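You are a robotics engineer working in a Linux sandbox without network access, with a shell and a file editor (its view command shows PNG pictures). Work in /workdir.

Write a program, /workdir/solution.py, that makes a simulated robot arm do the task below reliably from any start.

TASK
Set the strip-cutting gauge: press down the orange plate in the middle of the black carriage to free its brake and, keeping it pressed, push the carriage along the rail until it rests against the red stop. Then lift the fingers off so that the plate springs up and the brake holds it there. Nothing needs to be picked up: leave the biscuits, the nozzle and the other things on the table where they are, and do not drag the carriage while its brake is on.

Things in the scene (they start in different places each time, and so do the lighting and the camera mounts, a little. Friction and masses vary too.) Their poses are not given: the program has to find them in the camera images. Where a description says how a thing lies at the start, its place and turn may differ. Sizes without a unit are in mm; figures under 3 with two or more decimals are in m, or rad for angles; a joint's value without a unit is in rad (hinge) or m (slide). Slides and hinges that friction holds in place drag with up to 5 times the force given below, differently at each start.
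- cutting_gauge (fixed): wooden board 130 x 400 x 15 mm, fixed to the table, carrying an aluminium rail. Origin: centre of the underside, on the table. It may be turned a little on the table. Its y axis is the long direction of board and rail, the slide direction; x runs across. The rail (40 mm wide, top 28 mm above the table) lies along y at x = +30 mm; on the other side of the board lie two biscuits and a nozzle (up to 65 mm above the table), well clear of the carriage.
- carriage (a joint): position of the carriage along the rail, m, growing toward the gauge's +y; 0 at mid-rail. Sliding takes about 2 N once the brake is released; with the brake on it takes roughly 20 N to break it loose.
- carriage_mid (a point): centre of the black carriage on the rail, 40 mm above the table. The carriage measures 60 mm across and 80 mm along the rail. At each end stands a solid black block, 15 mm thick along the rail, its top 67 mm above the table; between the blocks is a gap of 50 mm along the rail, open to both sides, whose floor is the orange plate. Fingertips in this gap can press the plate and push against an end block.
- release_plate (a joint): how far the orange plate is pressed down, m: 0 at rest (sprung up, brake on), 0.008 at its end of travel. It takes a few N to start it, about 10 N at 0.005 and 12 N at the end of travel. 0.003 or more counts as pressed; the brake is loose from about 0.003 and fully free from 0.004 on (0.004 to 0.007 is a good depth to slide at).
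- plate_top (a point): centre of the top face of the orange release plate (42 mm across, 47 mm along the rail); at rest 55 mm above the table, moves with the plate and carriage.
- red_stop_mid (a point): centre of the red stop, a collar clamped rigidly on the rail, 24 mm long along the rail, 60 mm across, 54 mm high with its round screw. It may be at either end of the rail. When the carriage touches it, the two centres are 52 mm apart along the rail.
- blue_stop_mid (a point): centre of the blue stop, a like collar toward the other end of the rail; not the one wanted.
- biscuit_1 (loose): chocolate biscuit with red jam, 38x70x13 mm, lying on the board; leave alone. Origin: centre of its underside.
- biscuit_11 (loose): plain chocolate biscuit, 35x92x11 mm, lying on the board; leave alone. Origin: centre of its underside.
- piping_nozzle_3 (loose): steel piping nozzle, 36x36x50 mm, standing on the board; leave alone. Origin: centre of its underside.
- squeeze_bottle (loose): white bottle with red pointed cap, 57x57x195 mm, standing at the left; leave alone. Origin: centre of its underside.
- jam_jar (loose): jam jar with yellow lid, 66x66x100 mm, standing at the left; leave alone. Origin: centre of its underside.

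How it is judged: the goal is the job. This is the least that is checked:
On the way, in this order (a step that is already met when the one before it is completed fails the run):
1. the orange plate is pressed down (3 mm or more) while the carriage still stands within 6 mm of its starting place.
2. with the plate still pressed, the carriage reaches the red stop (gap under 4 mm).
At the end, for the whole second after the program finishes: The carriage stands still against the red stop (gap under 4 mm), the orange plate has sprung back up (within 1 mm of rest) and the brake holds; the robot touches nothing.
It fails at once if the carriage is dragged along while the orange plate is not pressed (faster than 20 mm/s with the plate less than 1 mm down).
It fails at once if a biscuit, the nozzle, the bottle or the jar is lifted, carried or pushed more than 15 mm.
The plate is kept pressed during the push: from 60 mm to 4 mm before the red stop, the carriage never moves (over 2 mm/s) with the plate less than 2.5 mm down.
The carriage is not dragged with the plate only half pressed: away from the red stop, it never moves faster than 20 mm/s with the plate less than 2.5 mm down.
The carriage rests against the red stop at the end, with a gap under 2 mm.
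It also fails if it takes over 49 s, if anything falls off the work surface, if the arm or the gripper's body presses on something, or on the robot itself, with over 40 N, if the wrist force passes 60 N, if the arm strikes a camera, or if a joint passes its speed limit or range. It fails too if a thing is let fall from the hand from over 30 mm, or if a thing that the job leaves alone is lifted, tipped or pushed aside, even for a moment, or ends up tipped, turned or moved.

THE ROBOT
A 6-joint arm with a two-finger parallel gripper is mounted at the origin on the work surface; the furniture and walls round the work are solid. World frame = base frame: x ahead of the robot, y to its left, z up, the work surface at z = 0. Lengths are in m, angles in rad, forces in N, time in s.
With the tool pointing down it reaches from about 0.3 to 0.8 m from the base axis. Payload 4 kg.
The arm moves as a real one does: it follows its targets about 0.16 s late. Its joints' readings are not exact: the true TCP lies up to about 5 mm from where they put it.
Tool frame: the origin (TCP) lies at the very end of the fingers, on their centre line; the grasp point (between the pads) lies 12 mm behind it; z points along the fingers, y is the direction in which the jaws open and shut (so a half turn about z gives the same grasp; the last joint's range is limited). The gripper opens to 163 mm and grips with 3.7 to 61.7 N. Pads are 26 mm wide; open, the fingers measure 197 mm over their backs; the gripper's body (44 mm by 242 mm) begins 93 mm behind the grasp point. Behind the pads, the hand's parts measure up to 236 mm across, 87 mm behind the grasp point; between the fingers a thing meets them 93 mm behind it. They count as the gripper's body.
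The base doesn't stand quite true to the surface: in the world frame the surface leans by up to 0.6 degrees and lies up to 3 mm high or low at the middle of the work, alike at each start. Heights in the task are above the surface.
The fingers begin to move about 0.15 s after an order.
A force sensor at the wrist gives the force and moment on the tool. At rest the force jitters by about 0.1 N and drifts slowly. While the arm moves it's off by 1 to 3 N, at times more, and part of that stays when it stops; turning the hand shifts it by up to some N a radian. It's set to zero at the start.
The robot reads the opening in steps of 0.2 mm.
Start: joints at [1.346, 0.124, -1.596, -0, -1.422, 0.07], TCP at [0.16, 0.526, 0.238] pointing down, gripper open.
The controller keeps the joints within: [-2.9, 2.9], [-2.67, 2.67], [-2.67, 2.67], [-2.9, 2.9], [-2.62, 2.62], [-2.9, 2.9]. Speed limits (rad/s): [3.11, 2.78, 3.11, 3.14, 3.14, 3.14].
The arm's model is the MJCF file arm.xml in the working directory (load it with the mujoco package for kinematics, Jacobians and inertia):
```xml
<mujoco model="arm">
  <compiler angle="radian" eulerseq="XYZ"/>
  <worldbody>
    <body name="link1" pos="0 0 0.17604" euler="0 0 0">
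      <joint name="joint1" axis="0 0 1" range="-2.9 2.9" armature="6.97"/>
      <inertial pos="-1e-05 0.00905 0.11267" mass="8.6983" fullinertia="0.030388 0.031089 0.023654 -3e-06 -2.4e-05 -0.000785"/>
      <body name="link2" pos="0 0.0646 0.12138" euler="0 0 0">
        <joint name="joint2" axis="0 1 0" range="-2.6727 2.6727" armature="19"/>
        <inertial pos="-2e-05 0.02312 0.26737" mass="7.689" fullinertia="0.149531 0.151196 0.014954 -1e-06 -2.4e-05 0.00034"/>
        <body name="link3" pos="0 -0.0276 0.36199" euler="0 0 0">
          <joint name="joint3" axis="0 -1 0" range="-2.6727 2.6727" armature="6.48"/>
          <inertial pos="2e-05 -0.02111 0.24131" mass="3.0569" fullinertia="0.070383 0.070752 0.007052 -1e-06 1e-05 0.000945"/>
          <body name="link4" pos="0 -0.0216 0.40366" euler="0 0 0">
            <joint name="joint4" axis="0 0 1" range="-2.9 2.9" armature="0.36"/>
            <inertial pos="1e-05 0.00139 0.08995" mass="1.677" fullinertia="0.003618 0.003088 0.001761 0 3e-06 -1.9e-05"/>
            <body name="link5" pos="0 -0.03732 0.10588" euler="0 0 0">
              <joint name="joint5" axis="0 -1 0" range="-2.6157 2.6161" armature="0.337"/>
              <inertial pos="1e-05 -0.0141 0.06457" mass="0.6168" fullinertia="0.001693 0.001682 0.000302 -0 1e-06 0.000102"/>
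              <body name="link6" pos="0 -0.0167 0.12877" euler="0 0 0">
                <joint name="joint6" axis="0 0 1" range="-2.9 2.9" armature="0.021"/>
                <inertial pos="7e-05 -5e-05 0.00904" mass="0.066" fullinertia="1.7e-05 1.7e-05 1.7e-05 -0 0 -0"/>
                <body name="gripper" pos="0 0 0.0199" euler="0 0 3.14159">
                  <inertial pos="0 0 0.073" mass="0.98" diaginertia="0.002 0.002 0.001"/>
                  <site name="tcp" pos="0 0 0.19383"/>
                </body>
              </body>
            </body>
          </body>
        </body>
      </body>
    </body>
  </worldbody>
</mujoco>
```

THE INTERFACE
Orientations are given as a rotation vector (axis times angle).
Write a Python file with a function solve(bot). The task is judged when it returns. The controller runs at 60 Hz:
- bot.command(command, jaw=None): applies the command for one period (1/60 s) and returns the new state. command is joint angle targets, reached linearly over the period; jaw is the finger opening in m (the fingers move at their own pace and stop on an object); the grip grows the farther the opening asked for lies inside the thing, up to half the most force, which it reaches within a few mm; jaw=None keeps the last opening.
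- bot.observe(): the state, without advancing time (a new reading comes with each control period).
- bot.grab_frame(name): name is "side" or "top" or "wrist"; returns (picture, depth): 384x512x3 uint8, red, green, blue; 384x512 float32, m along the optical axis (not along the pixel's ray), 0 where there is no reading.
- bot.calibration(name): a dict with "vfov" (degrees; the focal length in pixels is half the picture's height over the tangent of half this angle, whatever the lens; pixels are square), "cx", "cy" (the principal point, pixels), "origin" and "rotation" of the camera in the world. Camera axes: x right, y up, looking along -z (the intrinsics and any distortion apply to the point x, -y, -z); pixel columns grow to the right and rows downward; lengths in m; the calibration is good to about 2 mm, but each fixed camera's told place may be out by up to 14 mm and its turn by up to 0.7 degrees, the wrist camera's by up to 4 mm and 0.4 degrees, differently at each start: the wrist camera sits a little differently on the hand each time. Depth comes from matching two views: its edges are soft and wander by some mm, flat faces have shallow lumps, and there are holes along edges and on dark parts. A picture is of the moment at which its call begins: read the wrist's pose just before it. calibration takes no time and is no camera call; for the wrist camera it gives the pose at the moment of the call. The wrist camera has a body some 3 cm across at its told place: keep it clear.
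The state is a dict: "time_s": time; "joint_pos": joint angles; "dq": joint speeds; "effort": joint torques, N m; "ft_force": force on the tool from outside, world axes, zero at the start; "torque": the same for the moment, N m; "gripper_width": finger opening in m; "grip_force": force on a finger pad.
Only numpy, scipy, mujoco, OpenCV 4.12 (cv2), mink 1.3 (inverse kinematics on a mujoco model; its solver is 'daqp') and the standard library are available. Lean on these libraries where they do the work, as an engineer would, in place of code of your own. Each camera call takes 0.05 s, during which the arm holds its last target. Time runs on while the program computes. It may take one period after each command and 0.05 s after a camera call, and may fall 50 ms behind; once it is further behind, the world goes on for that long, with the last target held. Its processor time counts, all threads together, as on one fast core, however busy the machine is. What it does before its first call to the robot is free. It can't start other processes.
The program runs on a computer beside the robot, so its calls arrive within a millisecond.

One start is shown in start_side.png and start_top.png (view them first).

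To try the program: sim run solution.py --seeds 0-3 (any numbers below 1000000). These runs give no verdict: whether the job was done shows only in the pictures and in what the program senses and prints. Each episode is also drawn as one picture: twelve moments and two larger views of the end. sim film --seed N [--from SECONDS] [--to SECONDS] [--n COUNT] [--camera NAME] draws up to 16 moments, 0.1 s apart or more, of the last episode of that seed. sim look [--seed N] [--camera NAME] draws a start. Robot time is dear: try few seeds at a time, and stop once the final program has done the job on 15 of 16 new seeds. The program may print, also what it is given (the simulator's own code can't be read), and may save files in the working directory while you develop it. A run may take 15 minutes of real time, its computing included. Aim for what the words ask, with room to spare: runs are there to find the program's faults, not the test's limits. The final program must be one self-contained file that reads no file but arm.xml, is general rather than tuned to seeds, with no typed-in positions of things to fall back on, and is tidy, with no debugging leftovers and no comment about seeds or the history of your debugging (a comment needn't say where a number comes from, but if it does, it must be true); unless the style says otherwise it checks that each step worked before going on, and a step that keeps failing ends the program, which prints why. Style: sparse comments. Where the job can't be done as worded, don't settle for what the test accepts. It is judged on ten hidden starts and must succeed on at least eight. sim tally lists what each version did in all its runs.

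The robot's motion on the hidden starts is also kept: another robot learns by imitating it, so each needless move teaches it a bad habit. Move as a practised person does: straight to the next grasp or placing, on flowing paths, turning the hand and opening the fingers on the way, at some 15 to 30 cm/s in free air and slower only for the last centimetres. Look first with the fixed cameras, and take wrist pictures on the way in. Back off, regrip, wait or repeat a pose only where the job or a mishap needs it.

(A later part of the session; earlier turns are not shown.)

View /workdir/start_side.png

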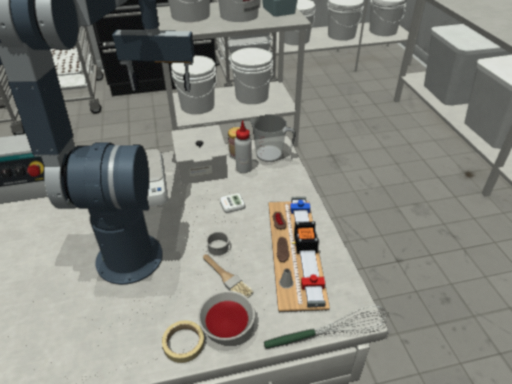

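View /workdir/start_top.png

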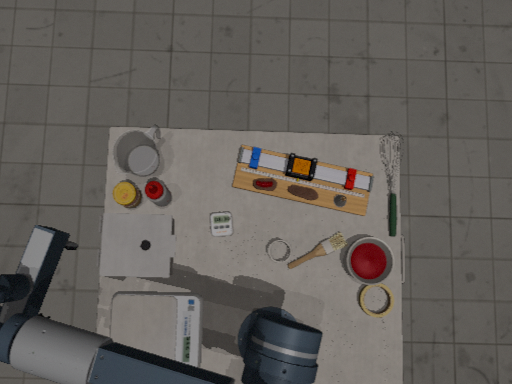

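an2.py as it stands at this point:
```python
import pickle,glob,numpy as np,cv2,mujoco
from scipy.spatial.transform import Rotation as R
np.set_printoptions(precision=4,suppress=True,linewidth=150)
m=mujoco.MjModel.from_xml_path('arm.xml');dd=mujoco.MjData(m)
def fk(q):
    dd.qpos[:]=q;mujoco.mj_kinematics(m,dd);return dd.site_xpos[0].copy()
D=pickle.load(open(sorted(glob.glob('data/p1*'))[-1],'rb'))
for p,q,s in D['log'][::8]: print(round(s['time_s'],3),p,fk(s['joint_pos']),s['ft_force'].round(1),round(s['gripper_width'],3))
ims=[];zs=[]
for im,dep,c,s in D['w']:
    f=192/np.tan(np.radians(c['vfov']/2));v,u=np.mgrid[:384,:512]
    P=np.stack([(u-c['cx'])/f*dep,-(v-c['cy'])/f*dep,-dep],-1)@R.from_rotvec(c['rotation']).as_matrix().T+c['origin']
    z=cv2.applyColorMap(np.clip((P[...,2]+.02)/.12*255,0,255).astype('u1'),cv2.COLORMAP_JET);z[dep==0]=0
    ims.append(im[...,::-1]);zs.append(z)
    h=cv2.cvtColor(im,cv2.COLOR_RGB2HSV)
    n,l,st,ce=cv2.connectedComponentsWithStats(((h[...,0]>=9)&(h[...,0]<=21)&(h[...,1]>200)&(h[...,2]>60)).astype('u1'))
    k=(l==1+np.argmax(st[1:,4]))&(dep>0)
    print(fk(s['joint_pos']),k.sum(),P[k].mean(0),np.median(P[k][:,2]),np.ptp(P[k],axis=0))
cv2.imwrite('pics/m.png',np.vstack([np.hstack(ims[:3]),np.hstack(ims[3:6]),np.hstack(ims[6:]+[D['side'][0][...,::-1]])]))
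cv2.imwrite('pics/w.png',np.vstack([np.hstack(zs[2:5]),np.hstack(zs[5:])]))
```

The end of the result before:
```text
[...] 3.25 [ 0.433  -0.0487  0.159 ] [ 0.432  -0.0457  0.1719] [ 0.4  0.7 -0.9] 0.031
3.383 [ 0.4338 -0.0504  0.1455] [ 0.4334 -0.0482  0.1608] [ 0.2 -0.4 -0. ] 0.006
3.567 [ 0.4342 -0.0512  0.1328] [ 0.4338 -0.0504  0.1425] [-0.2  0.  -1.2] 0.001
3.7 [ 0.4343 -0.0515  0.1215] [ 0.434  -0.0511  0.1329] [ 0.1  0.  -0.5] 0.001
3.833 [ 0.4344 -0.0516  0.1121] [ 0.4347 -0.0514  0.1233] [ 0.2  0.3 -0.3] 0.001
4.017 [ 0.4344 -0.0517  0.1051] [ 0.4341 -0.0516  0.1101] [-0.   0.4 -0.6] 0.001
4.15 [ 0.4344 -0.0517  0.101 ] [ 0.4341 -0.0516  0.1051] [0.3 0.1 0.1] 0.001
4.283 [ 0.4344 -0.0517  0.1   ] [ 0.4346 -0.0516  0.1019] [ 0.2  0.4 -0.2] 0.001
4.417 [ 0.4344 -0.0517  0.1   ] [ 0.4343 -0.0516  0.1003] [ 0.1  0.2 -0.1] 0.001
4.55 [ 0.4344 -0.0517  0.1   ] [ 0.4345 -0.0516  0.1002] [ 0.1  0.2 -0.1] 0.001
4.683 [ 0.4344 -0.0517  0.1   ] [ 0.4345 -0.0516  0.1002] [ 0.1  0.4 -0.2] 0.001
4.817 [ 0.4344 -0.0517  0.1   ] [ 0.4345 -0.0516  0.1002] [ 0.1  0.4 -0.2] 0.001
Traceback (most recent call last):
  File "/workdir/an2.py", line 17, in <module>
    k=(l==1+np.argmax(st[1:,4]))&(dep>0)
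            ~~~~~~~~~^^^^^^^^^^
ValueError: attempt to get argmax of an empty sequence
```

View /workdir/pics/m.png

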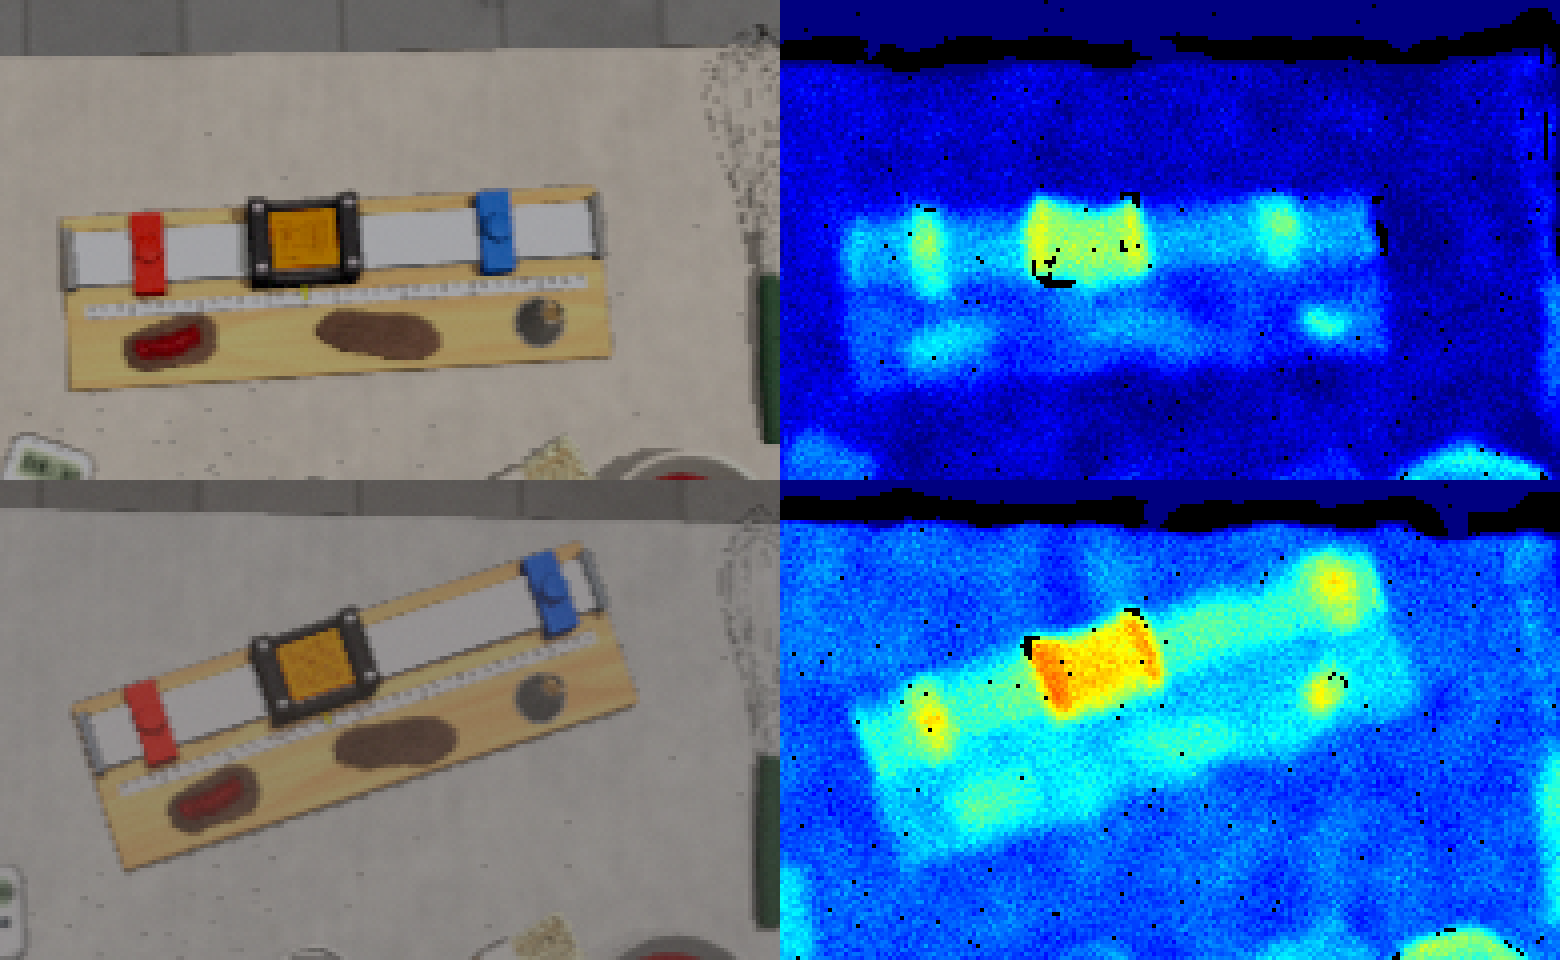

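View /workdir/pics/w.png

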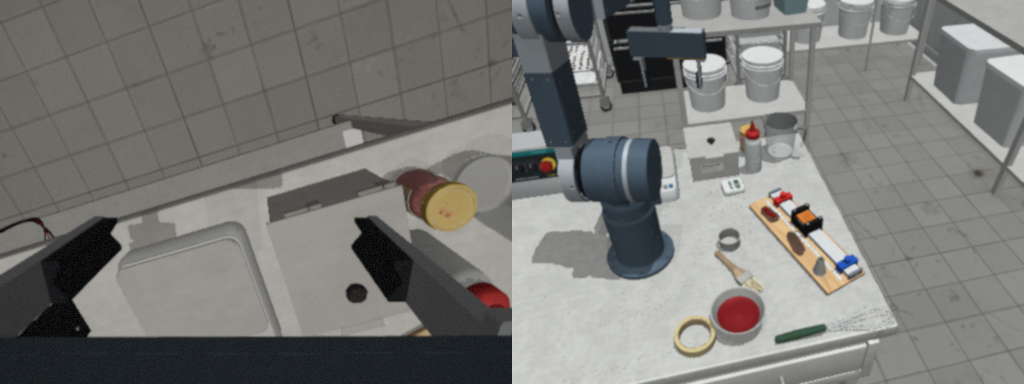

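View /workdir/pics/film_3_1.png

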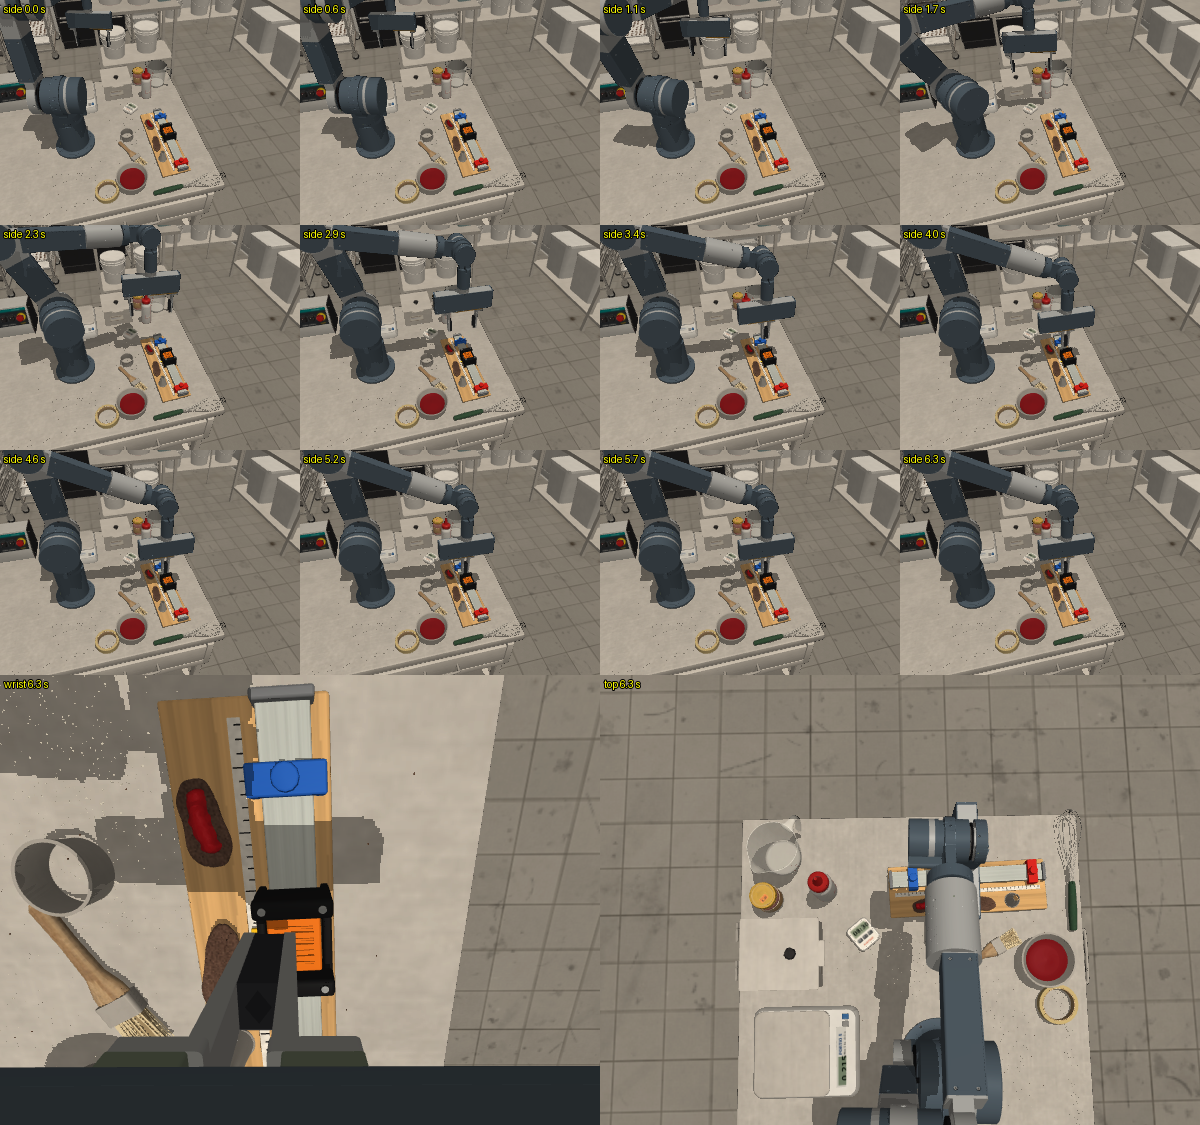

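```bash
cd /workdir; sed -i 's/^    k=(l==1+np/    if n<2: continue\n    k=(l==1+np/' an2.py; python an2.py | tail -8
```

View /workdir/pics/m.png

View /workdir/pics/w.png

```text
3.833 [ 0.4344 -0.0516  0.1121] [ 0.4347 -0.0514  0.1233] [ 0.2  0.3 -0.3] 0.001
4.017 [ 0.4344 -0.0517  0.1051] [ 0.4341 -0.0516  0.1101] [-0.   0.4 -0.6] 0.001
4.15 [ 0.4344 -0.0517  0.101 ] [ 0.4341 -0.0516  0.1051] [0.3 0.1 0.1] 0.001
4.283 [ 0.4344 -0.0517  0.1   ] [ 0.4346 -0.0516  0.1019] [ 0.2  0.4 -0.2] 0.001
4.417 [ 0.4344 -0.0517  0.1   ] [ 0.4343 -0.0516  0.1003] [ 0.1  0.2 -0.1] 0.001
4.55 [ 0.4344 -0.0517  0.1   ] [ 0.4345 -0.0516  0.1002] [ 0.1  0.2 -0.1] 0.001
4.683 [ 0.4344 -0.0517  0.1   ] [ 0.4345 -0.0516  0.1002] [ 0.1  0.4 -0.2] 0.001
4.817 [ 0.4344 -0.0517  0.1   ] [ 0.4345 -0.0516  0.1002] [ 0.1  0.4 -0.2] 0.001
```

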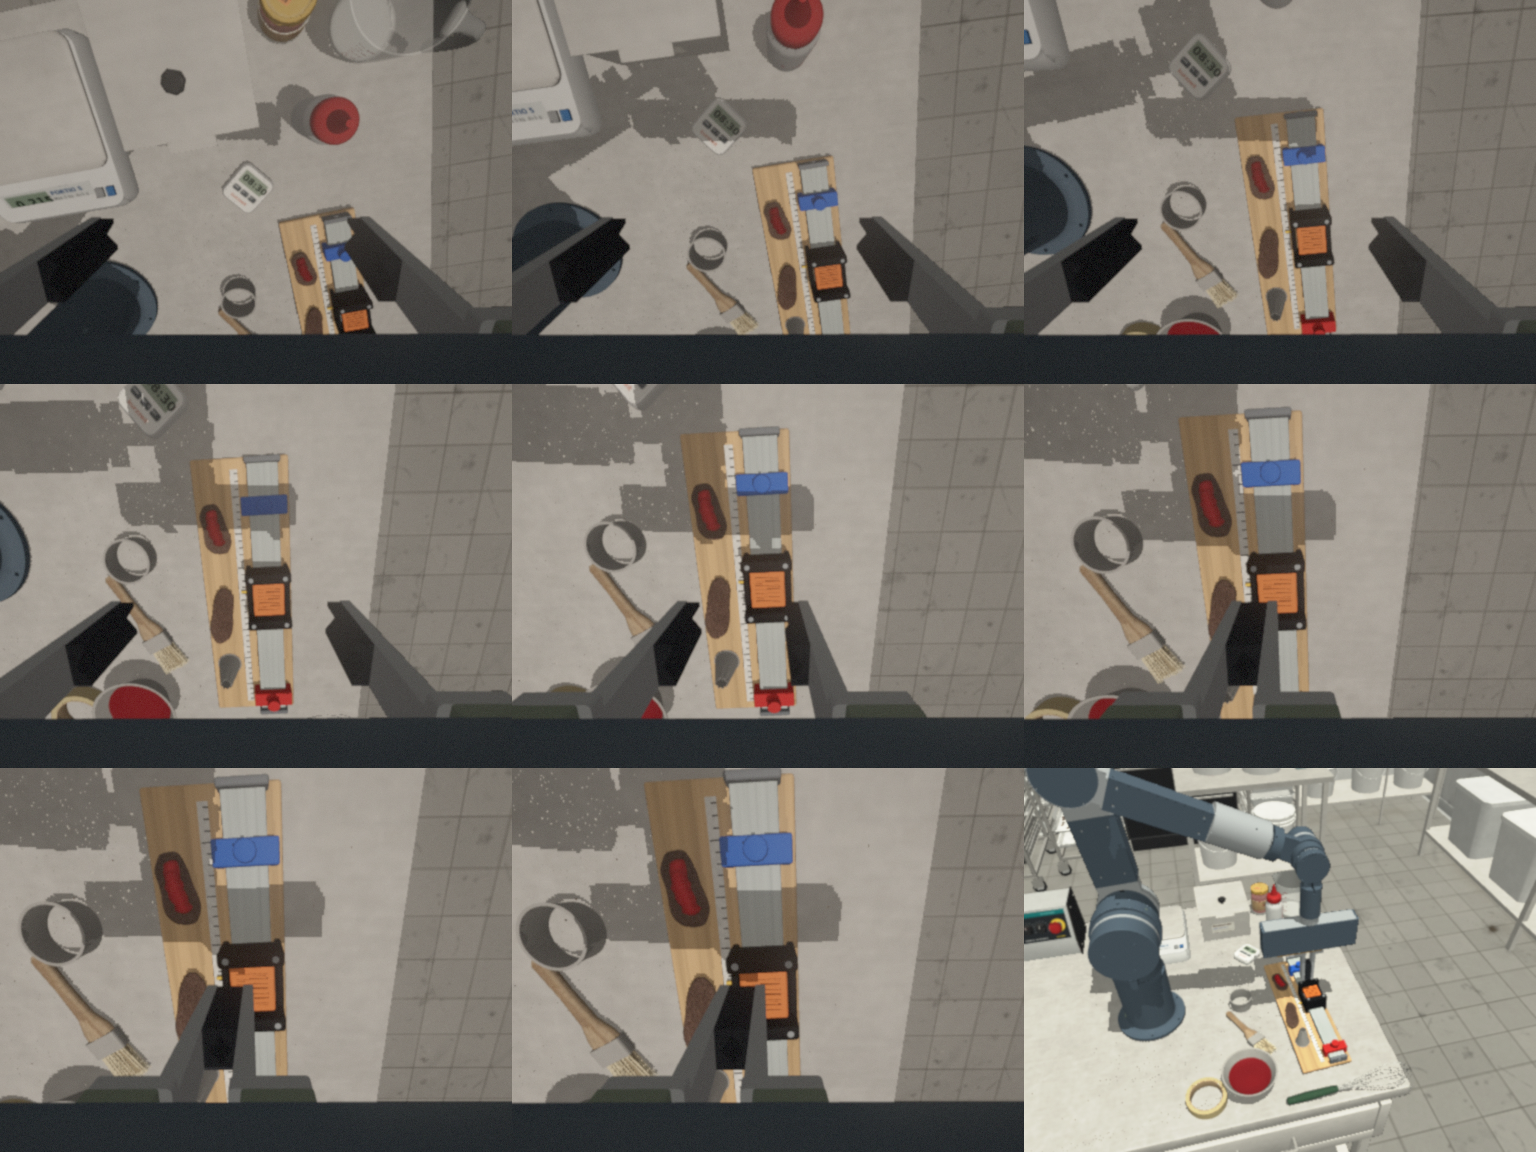

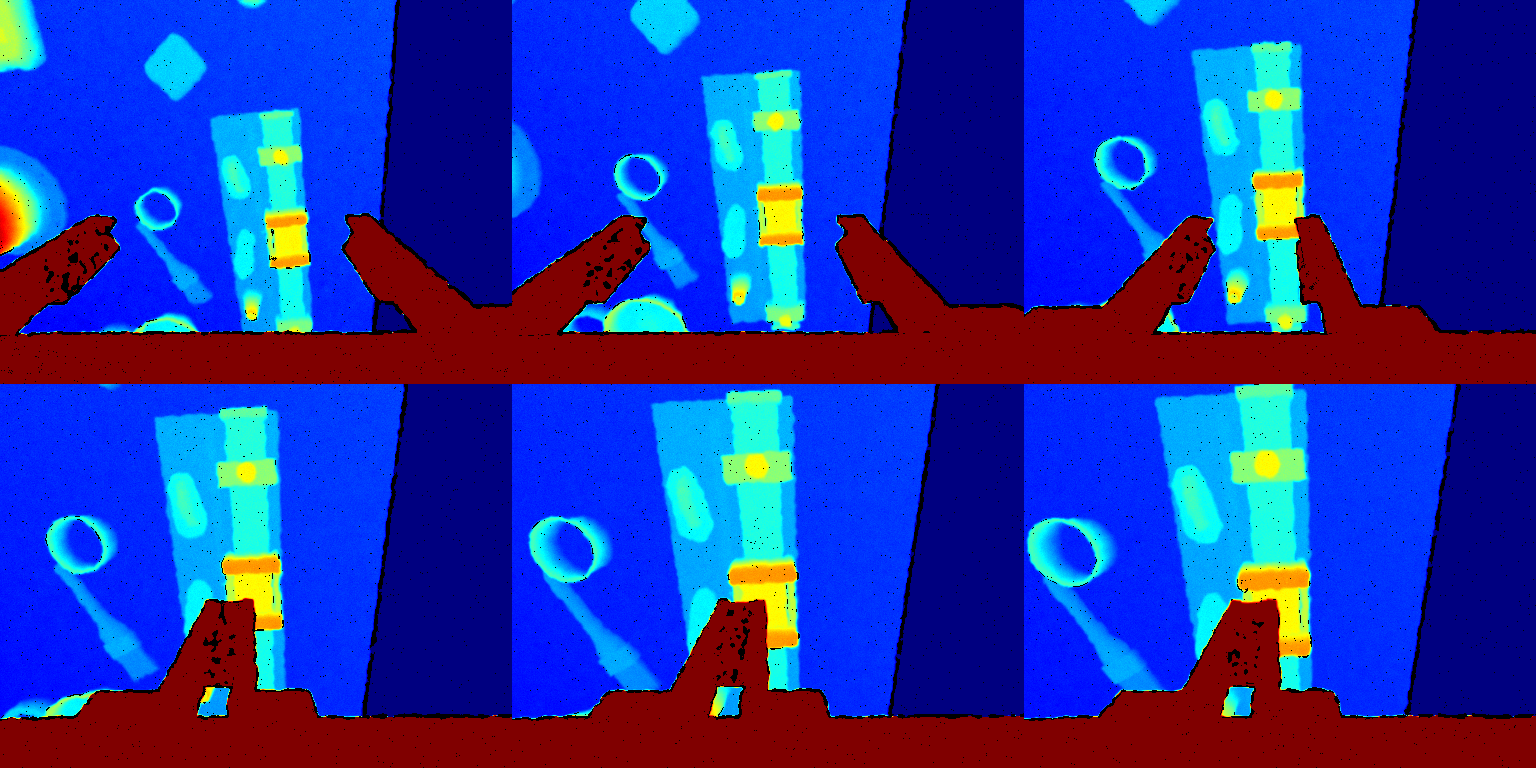

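```bash
cd /workdir; cat > an3.py <<'E'
import pickle,glob,numpy as np,cv2,mujoco
from scipy.spatial.transform import Rotation as R
np.set_printoptions(precision=4,suppress=True,linewidth=200)
m=mujoco.MjModel.from_xml_path('arm.xml');dd=mujoco.MjData(m)
def fk(q):
    dd.qpos[:]=q;mujoco.mj_kinematics(m,dd);return dd.site_xpos[0].copy(),dd.site_xmat[0].reshape(3,3).copy()
D=pickle.load(open(sorted(glob.glob('data/p1*'))[-1],'rb'))
for i,(im,dep,c,s) in enumerate(D['w']):
    f=192/np.tan(np.radians(c['vfov']/2));v,u=np.mgrid[:384,:512]
    P=np.stack([(u-c['cx'])/f*dep,-(v-c['cy'])/f*dep,-dep],-1)@R.from_rotvec(c['rotation']).as_matrix().T+c['origin']
    h=cv2.cvtColor(im,cv2.COLOR_RGB2HSV)
    ok=(dep>0)&(P[...,2]>.035)&(P[...,2]<.08)&(h[...,2]>50)
    for nm,mk in dict(o=(h[...,0]>=6)&(h[...,0]<=24)&(h[...,1]>110),r=((h[...,0]<6)|(h[...,0]>172))&(h[...,1]>110),b=(abs(h[...,0]-110.)<12)&(h[...,1]>90)).items():
        n,l,st,ce=cv2.connectedComponentsWithStats((mk&ok).astype('u1'))
        if n<2: continue
        k=(l==1+np.argmax(st[1:,4]))
        print(i,nm,k.sum(),P[k].mean(0),np.median(P[k][:,2]).round(4),np.ptp(P[k],axis=0),np.percentile(h[k],[10,50,90],axis=0).T.round().tolist())
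    p,Rt=fk(s['joint_pos']);Q=(P-p)@Rt
    if i in(2,3,7):
      for sg in (-1,1):
        k=(dep>0)&(Q[...,2]<.01)&(Q[...,2]>-.025)&(Q[...,1]*sg>0)&(abs(Q[...,0])<.03)
        print('  finger',s['gripper_width'],np.percentile(Q[k],[2,50,98],axis=0).T.round(4).tolist())
    if i==4:
        k=(abs(P[...,1]+.05)<.008)&(dep>0)&(P[...,2]<.1)
        for x in np.arange(.405,.50,.003):
            kk=k&(abs(P[...,0]-x)<.0015)
            if kk.any():print('   ',x.round(3),np.median(P[kk][:,2]).round(4),im[kk].mean(0).round())
    if i==7:
        z=cv2.applyColorMap(np.clip((P[...,2]-.035)/.04*255,0,255).astype('u1'),cv2.COLORMAP_JET);z[dep==0]=0
        cr=lambda a:cv2.resize(a[160:300,180:310],None,fx=6,fy=6,interpolation=cv2.INTER_CUBIC)
        cv2.imwrite('pics/m.png',np.hstack([cr(np.clip(im[...,::-1]*1.6,0,255).astype('u1')),cr(z)]))
E
python an3.py
```

View /workdir/pics/m.png

```text
0 o 527 [ 0.4466 -0.0695  0.0538] 0.0541 [0.0466 0.0526 0.0241] [[10.0, 11.0, 11.0], [161.0, 172.0, 177.0], [92.0, 162.0, 173.0]]
0 b 249 [0.426  0.0596 0.0433] 0.041 [0.0339 0.0283 0.0284] [[110.0, 111.0, 113.0], [106.0, 138.0, 145.0], [91.0, 141.0, 145.0]]
1 o 671 [ 0.4467 -0.0697  0.0544] 0.0549 [0.0459 0.053  0.0272] [[10.0, 11.0, 12.0], [151.0, 165.0, 170.0], [109.0, 170.0, 180.0]]
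1 r 2 [0.4549 0.3026 0.0685] 0.0685 [0.0038 0.0062 0.0176] [[1.0, 2.0, 3.0], [120.0, 122.0, 125.0], [126.0, 126.0, 127.0]]
1 b 496 [0.4392 0.0584 0.0445] 0.042 [0.058  0.0253 0.0229] [[110.0, 111.0, 112.0], [106.0, 128.0, 133.0], [118.0, 149.0, 151.0]]
2 o 846 [ 0.4469 -0.0697  0.0546] 0.0552 [0.0468 0.0541 0.0297] [[10.0, 11.0, 12.0], [153.0, 162.0, 166.0], [120.0, 178.0, 186.0]]
2 r 365 [ 0.457  -0.2391  0.041 ] 0.0394 [0.0577 0.0338 0.0333] [[0.0, 1.0, 2.0], [178.0, 185.0, 197.0], [94.0, 155.0, 171.0]]
2 b 603 [0.4393 0.0562 0.045 ] 0.0422 [0.0578 0.0238 0.0218] [[110.0, 111.0, 113.0], [98.0, 127.0, 133.0], [102.0, 152.0, 155.0]]
  finger 0.163404 [[-0.0182, 0.0012, 0.0122], [-0.1102, -0.088, -0.0836], [-0.0246, -0.0151, 0.0033]]
  finger 0.163404 [[-0.0185, 0.0071, 0.0126], [0.0786, 0.083, 0.0987], [-0.0247, -0.0143, 0.0039]]
3 o 1065 [ 0.4467 -0.0694  0.055 ] 0.0554 [0.0472 0.0529 0.0276] [[11.0, 12.0, 12.0], [152.0, 159.0, 163.0], [132.0, 189.0, 196.0]]
3 r 522 [ 0.4547 -0.2428  0.0419] 0.0398 [0.0562 0.0364 0.0197] [[0.0, 1.0, 2.0], [175.0, 182.0, 192.0], [104.0, 170.0, 180.0]]
3 b 684 [0.4396 0.0547 0.0454] 0.0423 [0.0552 0.0224 0.0225] [[112.0, 113.0, 114.0], [93.0, 99.0, 105.0], [102.0, 105.0, 108.0]]
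  finger 0.13563599999999998 [[-0.0161, 0.0026, 0.0126], [-0.1039, -0.074, -0.0696], [-0.0246, -0.0159, 0.0037]]
  finger 0.13563599999999998 [[-0.0145, 0.009, 0.0129], [0.0654, 0.069, 0.0886], [-0.0247, -0.0147, 0.0035]]
4 o 1314 [ 0.4459 -0.0692  0.0547] 0.0553 [0.0477 0.0539 0.0369] [[11.0, 12.0, 12.0], [154.0, 160.0, 164.0], [127.0, 192.0, 199.0]]
4 r 621 [ 0.4551 -0.2431  0.0424] 0.0398 [0.0564 0.0331 0.0202] [[0.0, 1.0, 2.0], [176.0, 183.0, 192.0], [104.0, 175.0, 182.0]]
4 b 985 [0.4402 0.0541 0.0451] 0.0421 [0.059  0.023  0.0219] [[109.0, 110.0, 112.0], [112.0, 130.0, 136.0], [122.0, 162.0, 166.0]]
    0.405 0.0162 [198. 191. 181.]
    0.408 0.0185 [187. 180. 171.]
    0.411 0.0275 [174. 168. 158.]
    0.414 0.0428 [113. 106.  98.]
    0.417 0.0476 [61. 53. 48.]
    0.42 0.0486 [57. 48. 43.]
    0.423 0.0512 [75. 55. 44.]
    0.426 0.0547 [153.  95.  60.]
    0.429 0.0555 [167. 105.  66.]
    0.432 0.0559 [172. 108.  67.]
    0.435 0.0559 [172. 108.  67.]
    0.438 0.056 [173. 108.  66.]
    0.441 0.056 [174. 109.  68.]
    0.444 0.056 [177. 110.  68.]
    0.447 0.056 [177. 110.  68.]
    0.45 0.0559 [180. 112.  69.]
    0.453 0.056 [178. 111.  69.]
    0.456 0.056 [184. 115.  71.]
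    0.459 0.0562 [181. 113.  71.]
    0.462 0.056 [192. 121.  75.]
    0.465 0.0538 [171. 109.  70.]
    0.468 0.0465 [87. 64. 50.]
    0.471 0.0478 [63. 54. 48.]
    0.474 0.0458 [75. 64. 55.]
    0.477 0.0353 [118.  99.  78.]
    0.48 0.018 [148. 131. 111.]
    0.483 0.0032 [171. 161. 150.]
    0.486 0.0009 [174. 167. 157.]
    0.489 0.0011 [174. 167. 157.]
    0.492 0.0007 [174. 167. 157.]
    0.495 0.0008 [174. 167. 157.]
    0.498 0.0009 [174. 167. 157.]
5 o 1367 [ 0.4485 -0.0659  0.0548] 0.0553 [0.0475 0.0515 0.0433] [[11.0, 12.0, 12.0], [157.0, 162.0, 167.0], [132.0, 189.0, 196.0]]
5 r 5 [ 0.2284 -0.2243  0.0447] 0.0482 [0.016  0.0165 0.0152] [[179.0, 179.0, 179.0], [183.0, 186.0, 194.0], [113.0, 115.0, 116.0]]
5 b 1342 [0.4402 0.0536 0.0445] 0.0419 [0.0584 0.0246 0.0222] [[109.0, 110.0, 111.0], [126.0, 133.0, 139.0], [146.0, 159.0, 163.0]]
6 o 1446 [ 0.451  -0.0647  0.0553] 0.0554 [0.0474 0.0525 0.0436] [[11.0, 12.0, 12.0], [157.0, 163.0, 169.0], [118.0, 189.0, 197.0]]
6 r 1 [ 0.4497 -0.0924  0.057 ] 0.057 [0. 0. 0.] [[5.0, 5.0, 5.0], [154.0, 154.0, 154.0], [53.0, 53.0, 53.0]]
6 b 1812 [0.4403 0.0533 0.0447] 0.0418 [0.0584 0.0254 0.0223] [[109.0, 110.0, 111.0], [123.0, 133.0, 141.0], [142.0, 161.0, 164.0]]
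7 o 1382 [ 0.4529 -0.0647  0.0558] 0.0554 [0.0467 0.0523 0.0448] [[11.0, 12.0, 12.0], [158.0, 164.0, 172.0], [114.0, 189.0, 198.0]]
7 r 1 [ 0.4269 -0.0517  0.076 ] 0.076 [0. 0. 0.] [[4.0, 4.0, 4.0], [118.0, 118.0, 118.0], [54.0, 54.0, 54.0]]
7 b 2097 [0.4405 0.0533 0.0448] 0.0417 [0.0587 0.0251 0.0221] [[109.0, 110.0, 111.0], [121.0, 133.0, 142.0], [134.0, 161.0, 165.0]]
  finger 0.000534 [[0.0026, 0.0112, 0.0124], [-0.0235, -0.0102, -0.0003], [-0.0245, -0.0141, 0.0065]]
  finger 0.000534 [[-0.0111, 0.0115, 0.0128], [0.0003, 0.0072, 0.0141], [-0.0246, -0.0142, 0.0066]]
```

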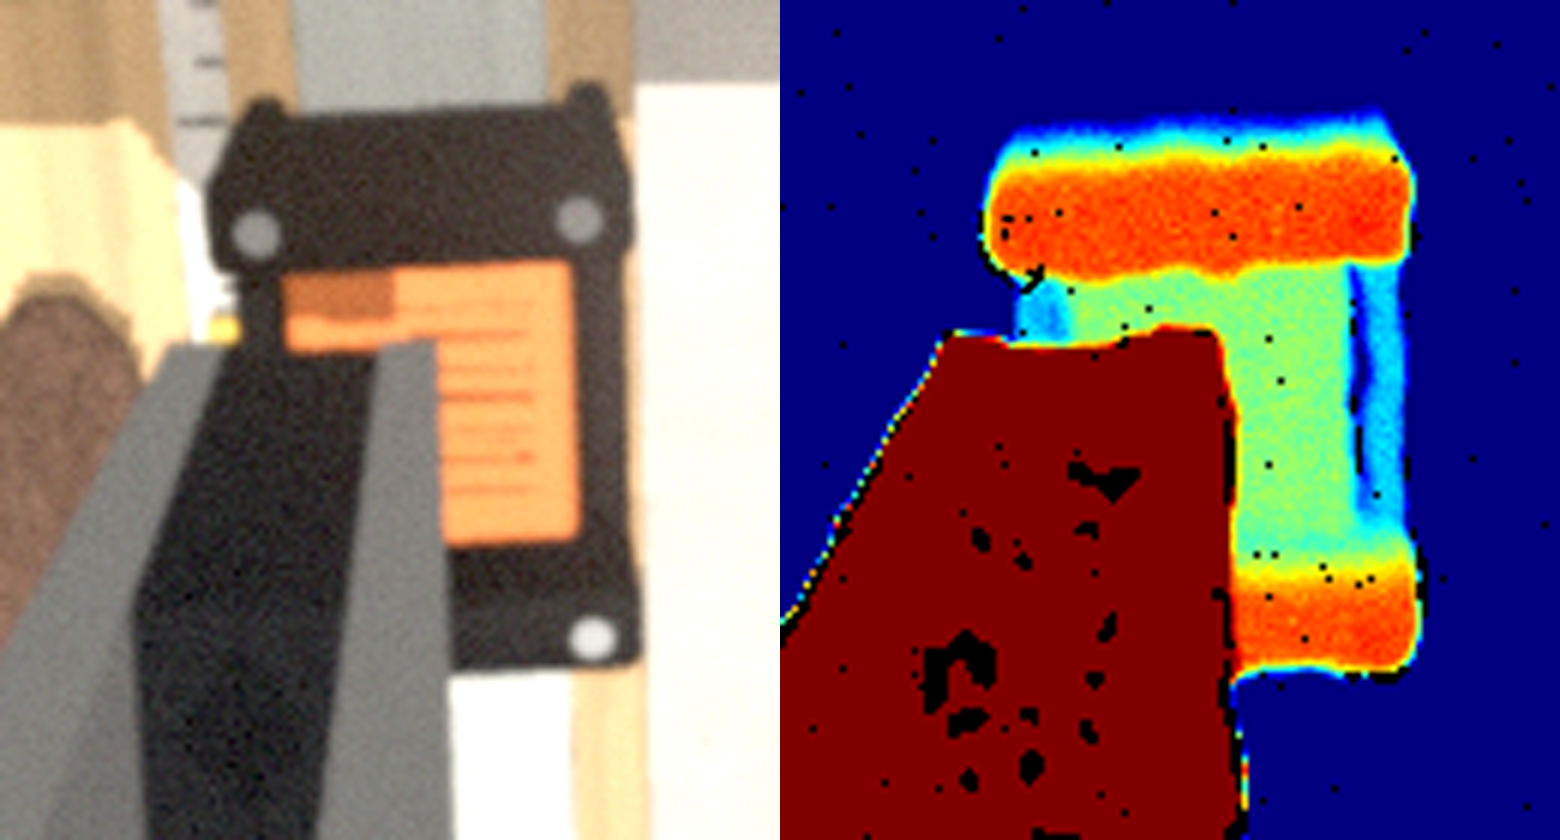

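```bash
cd /workdir; cat > solution.py <<'E'
"""Set the strip-cutting gauge: press the orange plate, slide the carriage to the red stop, let go."""
from dataclasses import dataclass
from itertools import product
from math import comb

import cv2
import mink
import mujoco
import numpy as np
from scipy.spatial.transform import Rotation

DT = 1 / 60
UP = np.array([0.0, 0.0, 1.0])
JAW_OPEN = 0.163
ATTEMPTS = 3

PLATE_HEIGHT = 0.055
BLOCK_RISE = 0.012      # top of the end blocks above the plate at rest
BLOCK_OFFSET = 0.0325   # centre of an end block from the carriage's centre
STOP_SPACING = 0.052    # centres of carriage and stop when they touch
FINGER_PLAY = 0.012     # between centred fingertips and an end block

CRUISE_RISE = 0.215     # above the plate; clears the bottle
LOOK_DISTANCE = 0.21    # path still to go when the wrist picture is taken
STANDOFF = 0.012
PRESS_DEPTH = 0.0062
LIFT_RISE = 0.08

AIR_SPEED = 0.28
SLIDE_SPEED = 0.12
TOUCH_SPEED = 0.022
SEAT_SPEED = 0.016
ACCEL = 0.45

TOUCH_FORCE = 2.5
SEAT_FORCE = 6.0        # beyond the carriage's drag
MAX_FORCE = 28.0

# OpenCV hue: centre and half-width
HUES = {"orange": (15, 9), "red": (179, 6), "blue": (110, 13)}


class StepFailed(Exception):
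    pass


@dataclass
class Gauge:
    plate: np.ndarray   # centre of the plate's top at rest
    along: np.ndarray   # horizontal unit vector toward the red stop
    travel: float       # left to slide


def unit(v):
    return v / np.linalg.norm(v)


def ease(t):
    t = np.clip(t, 0.0, 1.0)
    return t * t * (3 - 2 * t)


class Arm:
    """Cartesian control with the tool pointing down; yaw is the heading of the tool's x axis."""

    def __init__(self, bot):
        model = mujoco.MjModel.from_xml_path("arm.xml")
        self.planned = mink.Configuration(model)
        self.measured = mink.Configuration(model)
        self.task = mink.FrameTask("tcp", "site", position_cost=1.0, orientation_cost=0.3)
        self.limits = [mink.ConfigurationLimit(model),
                       mink.VelocityLimit(model, {model.joint(i).name: 2.0 for i in range(model.njnt)})]
        self.bot = bot
        self.jaw = JAW_OPEN
        self.force_zero = np.zeros(3)
        self.sense(bot.observe())
        self.planned.update(self.state["joint_pos"])
        self.target = self.tcp.copy()
        tool_x = self.planned.get_transform_frame_to_world("tcp", "site").rotation().as_matrix()[:, 0]
        self.yaw = np.arctan2(tool_x[1], tool_x[0])

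    def sense(self, state):
        self.state = state
        self.measured.update(state["joint_pos"])
        self.tcp = self.measured.get_transform_frame_to_world("tcp", "site").translation().copy()
        self.force = state["ft_force"] - self.force_zero

    def step(self, target):
        self.target = np.array(target)
        turn = mink.SO3.from_rpy_radians(np.pi, 0.0, self.yaw)
        self.task.set_target(mink.SE3.from_rotation_and_translation(turn, self.target))
        velocity = mink.solve_ik(self.planned, [self.task], DT, "daqp", damping=1e-6, limits=self.limits)
        self.planned.integrate_inplace(velocity, DT)
        self.sense(self.bot.command(self.planned.q, jaw=self.jaw))

    def rise_to(self, height):
        start = self.target
        rise = max(height - start[2], 0.0)
        for done in progress(rise, AIR_SPEED):
            self.step(start + done * UP)


def progress(length, speed, end_speed=0.0):
    """Distance covered after each period of a move that starts from rest."""
    done = v = 0.0
    while done < length:
        v = min(speed, v + ACCEL * DT, np.sqrt(end_speed ** 2 + 2 * ACCEL * (length - done)))
        done = min(length, done + v * DT)
        yield done


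class View:
    """One picture with a world point for every pixel."""

    def __init__(self, bot, camera):
        calibration = bot.calibration(camera)
        picture, depth = bot.grab_frame(camera)
        rows, cols = np.indices(depth.shape, dtype=np.float32)
        focal = depth.shape[0] / 2 / np.tan(np.radians(calibration["vfov"]) / 2)
        rays = np.dstack([(cols - calibration["cx"]) / focal, (calibration["cy"] - rows) / focal,
                          -np.ones_like(rows)])
        self.origin = np.asarray(calibration["origin"])
        self.rays = cv2.transform(rays, Rotation.from_rotvec(calibration["rotation"]).as_matrix())
        self.depth = cv2.medianBlur(depth, 5)
        self.z = self.origin[2] + self.rays[..., 2] * self.depth
        coarse = self.z[::4, ::4]
        self.height = self.z - np.median(coarse[np.abs(coarse) < 0.04])
        self.hsv = cv2.cvtColor(picture, cv2.COLOR_RGB2HSV)

    def points(self, mask):
        return self.origin + self.rays[mask] * self.depth[mask][:, None]

    def patches(self, colour, low, high):
        """Patches of a colour between two heights above the table, as points on their top planes."""
        centre, width = HUES[colour]
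        hue_error = np.abs((self.hsv[..., 0].astype(np.int16) - centre + 90) % 180 - 90)
        mask = (hue_error <= width) & (self.hsv[..., 1] > 75) & (self.hsv[..., 2] > 60)
        mask &= (self.height > low) & (self.height < high)
        count, labels, stats, _ = cv2.connectedComponentsWithStats(mask.astype(np.uint8), connectivity=4)
        found = []
        for label in range(1, count):
            if stats[label, cv2.CC_STAT_AREA] >= 40:
                pixels = labels == label
                rays = self.rays[pixels]
                found.append(self.origin + rays * (np.median(self.z[pixels]) - self.origin[2]) / rays[:, 2:])
        return found

    def rectangles(self, colour, low, high, size, tolerance):
        """Centres of the patches whose short and long sides match size."""
        centres = []
        for points in self.patches(colour, low, high):
            sides = np.sqrt(12 * np.linalg.eigvalsh(np.cov(points[:, :2].T)).clip(0))
            if np.all(np.abs(sides - size) < tolerance):
                centres.append(points.mean(axis=0))
        return centres

    def plates(self):
        return self.rectangles("orange", 0.036, 0.08, (0.042, 0.047), 0.012)

    def stops(self, colour):
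        return self.rectangles(colour, 0.018, 0.07, (0.024, 0.060), 0.017)


def find_gauge(bot):
    """The orange plate that lies on the line between a red and a blue stop, from the top camera."""
    for _ in range(ATTEMPTS):
        view = View(bot, "top")
        matches = []
        for plate, red, blue in product(view.plates(), view.stops("red"), view.stops("blue")):
            along = unit((red - blue) * [1, 1, 0])
            to_red, to_blue = (red - plate) @ along, (plate - blue) @ along
            off_line = abs((plate - red) @ np.cross(UP, along))
            if min(to_red, to_blue) > 0.04 and to_red + to_blue < 0.42 and off_line < 0.012:
                matches.append((off_line, Gauge(plate, along, to_red - STOP_SPACING)))
        if matches:
            return min(matches, key=lambda match: match[0])[1]
    raise StepFailed("the top camera shows no orange plate between a red and a blue stop")


def find_plate(bot, expected):
    plates = [p for p in View(bot, "wrist").plates() if np.linalg.norm((p - expected)[:2]) < 0.07]
    if len(plates) != 1:
        raise StepFailed("the wrist camera does not show the orange plate")
    return plates[0]


def approach(arm, gauge):
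    """Sweep to just above the plate; a wrist picture on the way corrects the aim, then the fingers shut."""
    start, start_yaw = arm.target, arm.yaw
    end = gauge.plate + STANDOFF * UP
    above = gauge.plate + CRUISE_RISE * UP
    controls = [start, np.append((start + above)[:2] / 2, above[2]), above, above, above - 0.08 * UP, end]
    t, degree = np.linspace(0, 1, 400)[:, None], len(controls) - 1
    curve = sum(comb(degree, i) * t ** i * (1 - t) ** (degree - i) * p for i, p in enumerate(controls))
    arc = np.append(0, np.cumsum(np.linalg.norm(np.diff(curve, axis=0), axis=1)))
    look_at = max(arc[-1] - LOOK_DISTANCE, 0.0)
    # The jaws lie across the rail, whichever way round is nearer.
    turn = (np.arctan2(gauge.along[1], gauge.along[0]) - start_yaw + np.pi / 2) % np.pi - np.pi / 2

    correction = None
    for done in progress(arc[-1], AIR_SPEED, TOUCH_SPEED):
        point = np.array([np.interp(done, arc, axis) for axis in curve.T])
        if done > look_at:
            if correction is None:
                correction = find_plate(arm.bot, gauge.plate) - gauge.plate
                gauge.plate = gauge.plate + correction
                arm.jaw = 0.0
            point += correction * ease((done - look_at) / (0.85 * (arc[-1] - look_at)))
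        arm.yaw = start_yaw + turn * ease(done / (0.75 * arc[-1]))
        arm.step(point)
        if np.linalg.norm(arm.force) > 12:
            raise StepFailed("the hand met something on its way to the plate")
    while arm.state["gripper_width"] > 0.03:
        arm.step(arm.target)


def press(arm, gauge):
    """Feel for the plate and press it down; returns the tool's height at first touch."""
    free_forces = []
    while len(free_forces) < 3 or arm.force[2] - np.median(free_forces, axis=0)[2] < TOUCH_FORCE:
        free_forces.append(arm.force)
        if arm.tcp[2] < gauge.plate[2] - 0.012:
            raise StepFailed("the fingers felt no plate")
        arm.step(arm.target - TOUCH_SPEED * DT * UP)
    arm.force_zero += np.median(free_forces, axis=0)
    touch = arm.tcp[2]

    for _ in range(90):
        short = arm.tcp[2] - (touch - PRESS_DEPTH)
        if short < 0.0008:
            return touch
        if arm.force[2] > 20:
            break
        # The arm yields a little under load, so its target goes on slowly past the wanted depth.
        speed = TOUCH_SPEED if arm.target[2] > touch - PRESS_DEPTH else 0.003
        arm.step(arm.target - speed * DT * UP)
    raise StepFailed(f"the plate went down only {(touch - arm.tcp[2]) * 1000:.1f} mm")


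def slide(arm, gauge):
    """Push the pressed carriage until the red stop is felt."""
    along, across = gauge.along, np.cross(UP, gauge.along)
    start, start_target = arm.tcp, arm.target
    press_force = arm.force[2]
    slow_from = gauge.travel - 0.004
    drags, speed = [], 0.0
    while True:
        moved = (arm.tcp - start) @ along
        push = -arm.force @ along
        drag = np.median(drags[len(drags) // 2:]) if len(drags) > 10 else 10.0
        near = moved > gauge.travel - 0.008
        if near and push > drag + SEAT_FORCE:
            break
        if np.linalg.norm(arm.force[:2]) > MAX_FORCE:
            advance(gauge, moved)
            raise StepFailed("the carriage jammed short of the red stop")
        if moved > gauge.travel + FINGER_PLAY + 0.02:
            advance(gauge, moved)
            raise StepFailed("the red stop was not felt")
        if not near:
            drags.append(push)

        ahead = max(slow_from - (arm.target - start_target) @ along, 0.0)
        speed = min(SLIDE_SPEED, speed + 0.6 * ACCEL * DT, np.sqrt(SEAT_SPEED ** 2 + ACCEL * ahead))
        # Follow the rail's true line and slope by giving way to side force and holding the pressure.
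        side_force, extra_force = arm.force @ across, arm.force[2] - press_force
        give = (0.0004 * (side_force - np.clip(side_force, -1.5, 1.5)) * across
                + 0.0008 * (extra_force - np.clip(extra_force, -1.0, 3.0)) * UP)
        arm.step(arm.target + (speed * along + give) * DT)
    print(f"stop felt after {moved * 1000:.1f} mm (seen at {gauge.travel * 1000:.1f} mm), drag {drag:.1f} N")
    advance(gauge, min(moved, gauge.travel))


def advance(gauge, distance):
    gauge.plate = gauge.plate + distance * gauge.along
    gauge.travel -= distance


def release(arm, gauge):
    """Lift straight up, still leaning lightly toward the stop so the carriage stays there."""
    lead = (arm.target - arm.tcp) @ gauge.along
    arm.target = arm.target - 0.7 * lead * gauge.along
    arm.rise_to(gauge.plate[2] + LIFT_RISE)
    while arm.tcp[2] < arm.target[2] - 0.005:
        arm.step(arm.target)


def check_setting(arm, gauge):
    """Measure the gap to the stop and the plate's height; the fingers hide all but the nearer end block."""
    view = View(arm.bot, "wrist")
    to_camera = gauge.along * np.sign((view.origin - arm.tcp) @ gauge.along)
    across = np.cross(UP, gauge.along)

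    def near(points, centre, reach):
        return points[(np.abs((points - centre) @ gauge.along) < reach)
                      & (np.abs((points - centre) @ across) < 0.04)]

    def coloured(colour, low, centre, reach):
        return near(np.vstack(view.patches(colour, low, 0.075) + [np.empty((0, 3))]), centre, reach)

    block = near(view.points((view.height > PLATE_HEIGHT + 0.008) & (view.height < 0.08)),
                 gauge.plate + BLOCK_OFFSET * to_camera, 0.025)
    plate = coloured("orange", 0.036, gauge.plate, 0.04)
    stop = coloured("red", 0.036, gauge.plate + (STOP_SPACING + gauge.travel) * gauge.along, 0.03)
    if min(len(block), len(plate), len(stop)) < 40:
        raise StepFailed("the wrist camera cannot confirm the setting")
    carriage = np.median(block, axis=0) - BLOCK_OFFSET * to_camera
    gap = (np.median(stop, axis=0) - carriage) @ gauge.along - STOP_SPACING
    sunk = carriage[2] - BLOCK_RISE - np.median(plate[:, 2])
    report = f"gap to the stop {gap * 1000:.1f} mm, plate {sunk * 1000:.1f} mm down"
    if gap > 0.0035 or sunk > 0.003:
        gauge.travel = max(gap, 0.0)
        raise StepFailed(report)
    print(f"gauge set: {report}")


def solve(bot):
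    arm = Arm(bot)
    try:
        gauge = find_gauge(bot)
    except StepFailed as failure:
        print(f"giving up: {failure}")
        return
    for attempt in range(1, ATTEMPTS + 1):
        try:
            approach(arm, gauge)
            press(arm, gauge)
            slide(arm, gauge)
            release(arm, gauge)
            check_setting(arm, gauge)
            return
        except StepFailed as failure:
            print(f"attempt {attempt} failed: {failure}")
            arm.target = arm.tcp
            arm.rise_to(gauge.plate[2] + LIFT_RISE)
            arm.jaw = JAW_OPEN
            arm.rise_to(gauge.plate[2] + CRUISE_RISE)
    print("giving up: the gauge could not be set")
E
cat > wrap.txt <<'E'

import pickle as _pk, time as _tm
class _Log:
    def __init__(s,b): s.b=b; s.log=[]; s.frames=[]
    def observe(s): return s.b.observe()
    def calibration(s,n): return s.b.calibration(n)
    def command(s,q,jaw=None):
        st=s.b.command(q,jaw=jaw)
        import sys; f=sys._getframe(2).f_code.co_name
        s.log.append((f,np.array(q),st)); return st
    def grab_frame(s,n):
        c=s.b.calibration(n); r=s.b.grab_frame(n); s.frames.append((n,*r,c,len(s.log))); return r
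_solve=solve
def solve(bot):
    L=_Log(bot)
    try: _solve(L)
    finally: _pk.dump((L.log,L.frames),open(f'data/r_{_tm.time_ns()}.pkl','wb'))
E
cat > off.py <<'E'
import pickle,glob,time,numpy as np,solution as S
class B:
    def __init__(s,fr): s.fr=fr
    def calibration(s,n): return s.fr[2]
    def grab_frame(s,n): return s.fr[:2]
for f in sorted(glob.glob('data/p*')):
    d=pickle.load(open(f,'rb')); t=time.process_time(); g=S.find_gauge(B(d['top'])); print(g,time.process_time()-t)
for w in d['w'][:5]:
    t=time.process_time(); print(S.find_plate(B(w),g.plate),time.process_time()-t)
E
python off.py
```

```text
Gauge(plate=array([ 0.45096455, -0.00824974,  0.04149287]), along=array([-0.03677843,  0.99932344,  0.        ]), travel=np.float64(0.06074686477438016)) 0.025704088999999986
Gauge(plate=array([ 0.48033484, -0.02079422,  0.05827698]), along=array([-0.3374263 ,  0.94135195,  0.        ]), travel=np.float64(0.07205818822880741)) 0.0204967840000001
Gauge(plate=array([ 0.43593672, -0.05330554,  0.04185679]), along=array([ 0.04383 , -0.999039, -0.      ]), travel=np.float64(0.12610789349973986)) 0.016081762
[ 0.44624872 -0.06877222  0.05422725] 0.008774775999999873
[ 0.44650497 -0.06866065  0.05495793] 0.008609896000000061
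[ 0.44616542 -0.0686241   0.05531019] 0.008763408999999944
[ 0.44659088 -0.06866073  0.05550484] 0.00888436700000006
[ 0.44643877 -0.06839388  0.05544537] 0.00845728900000009
```

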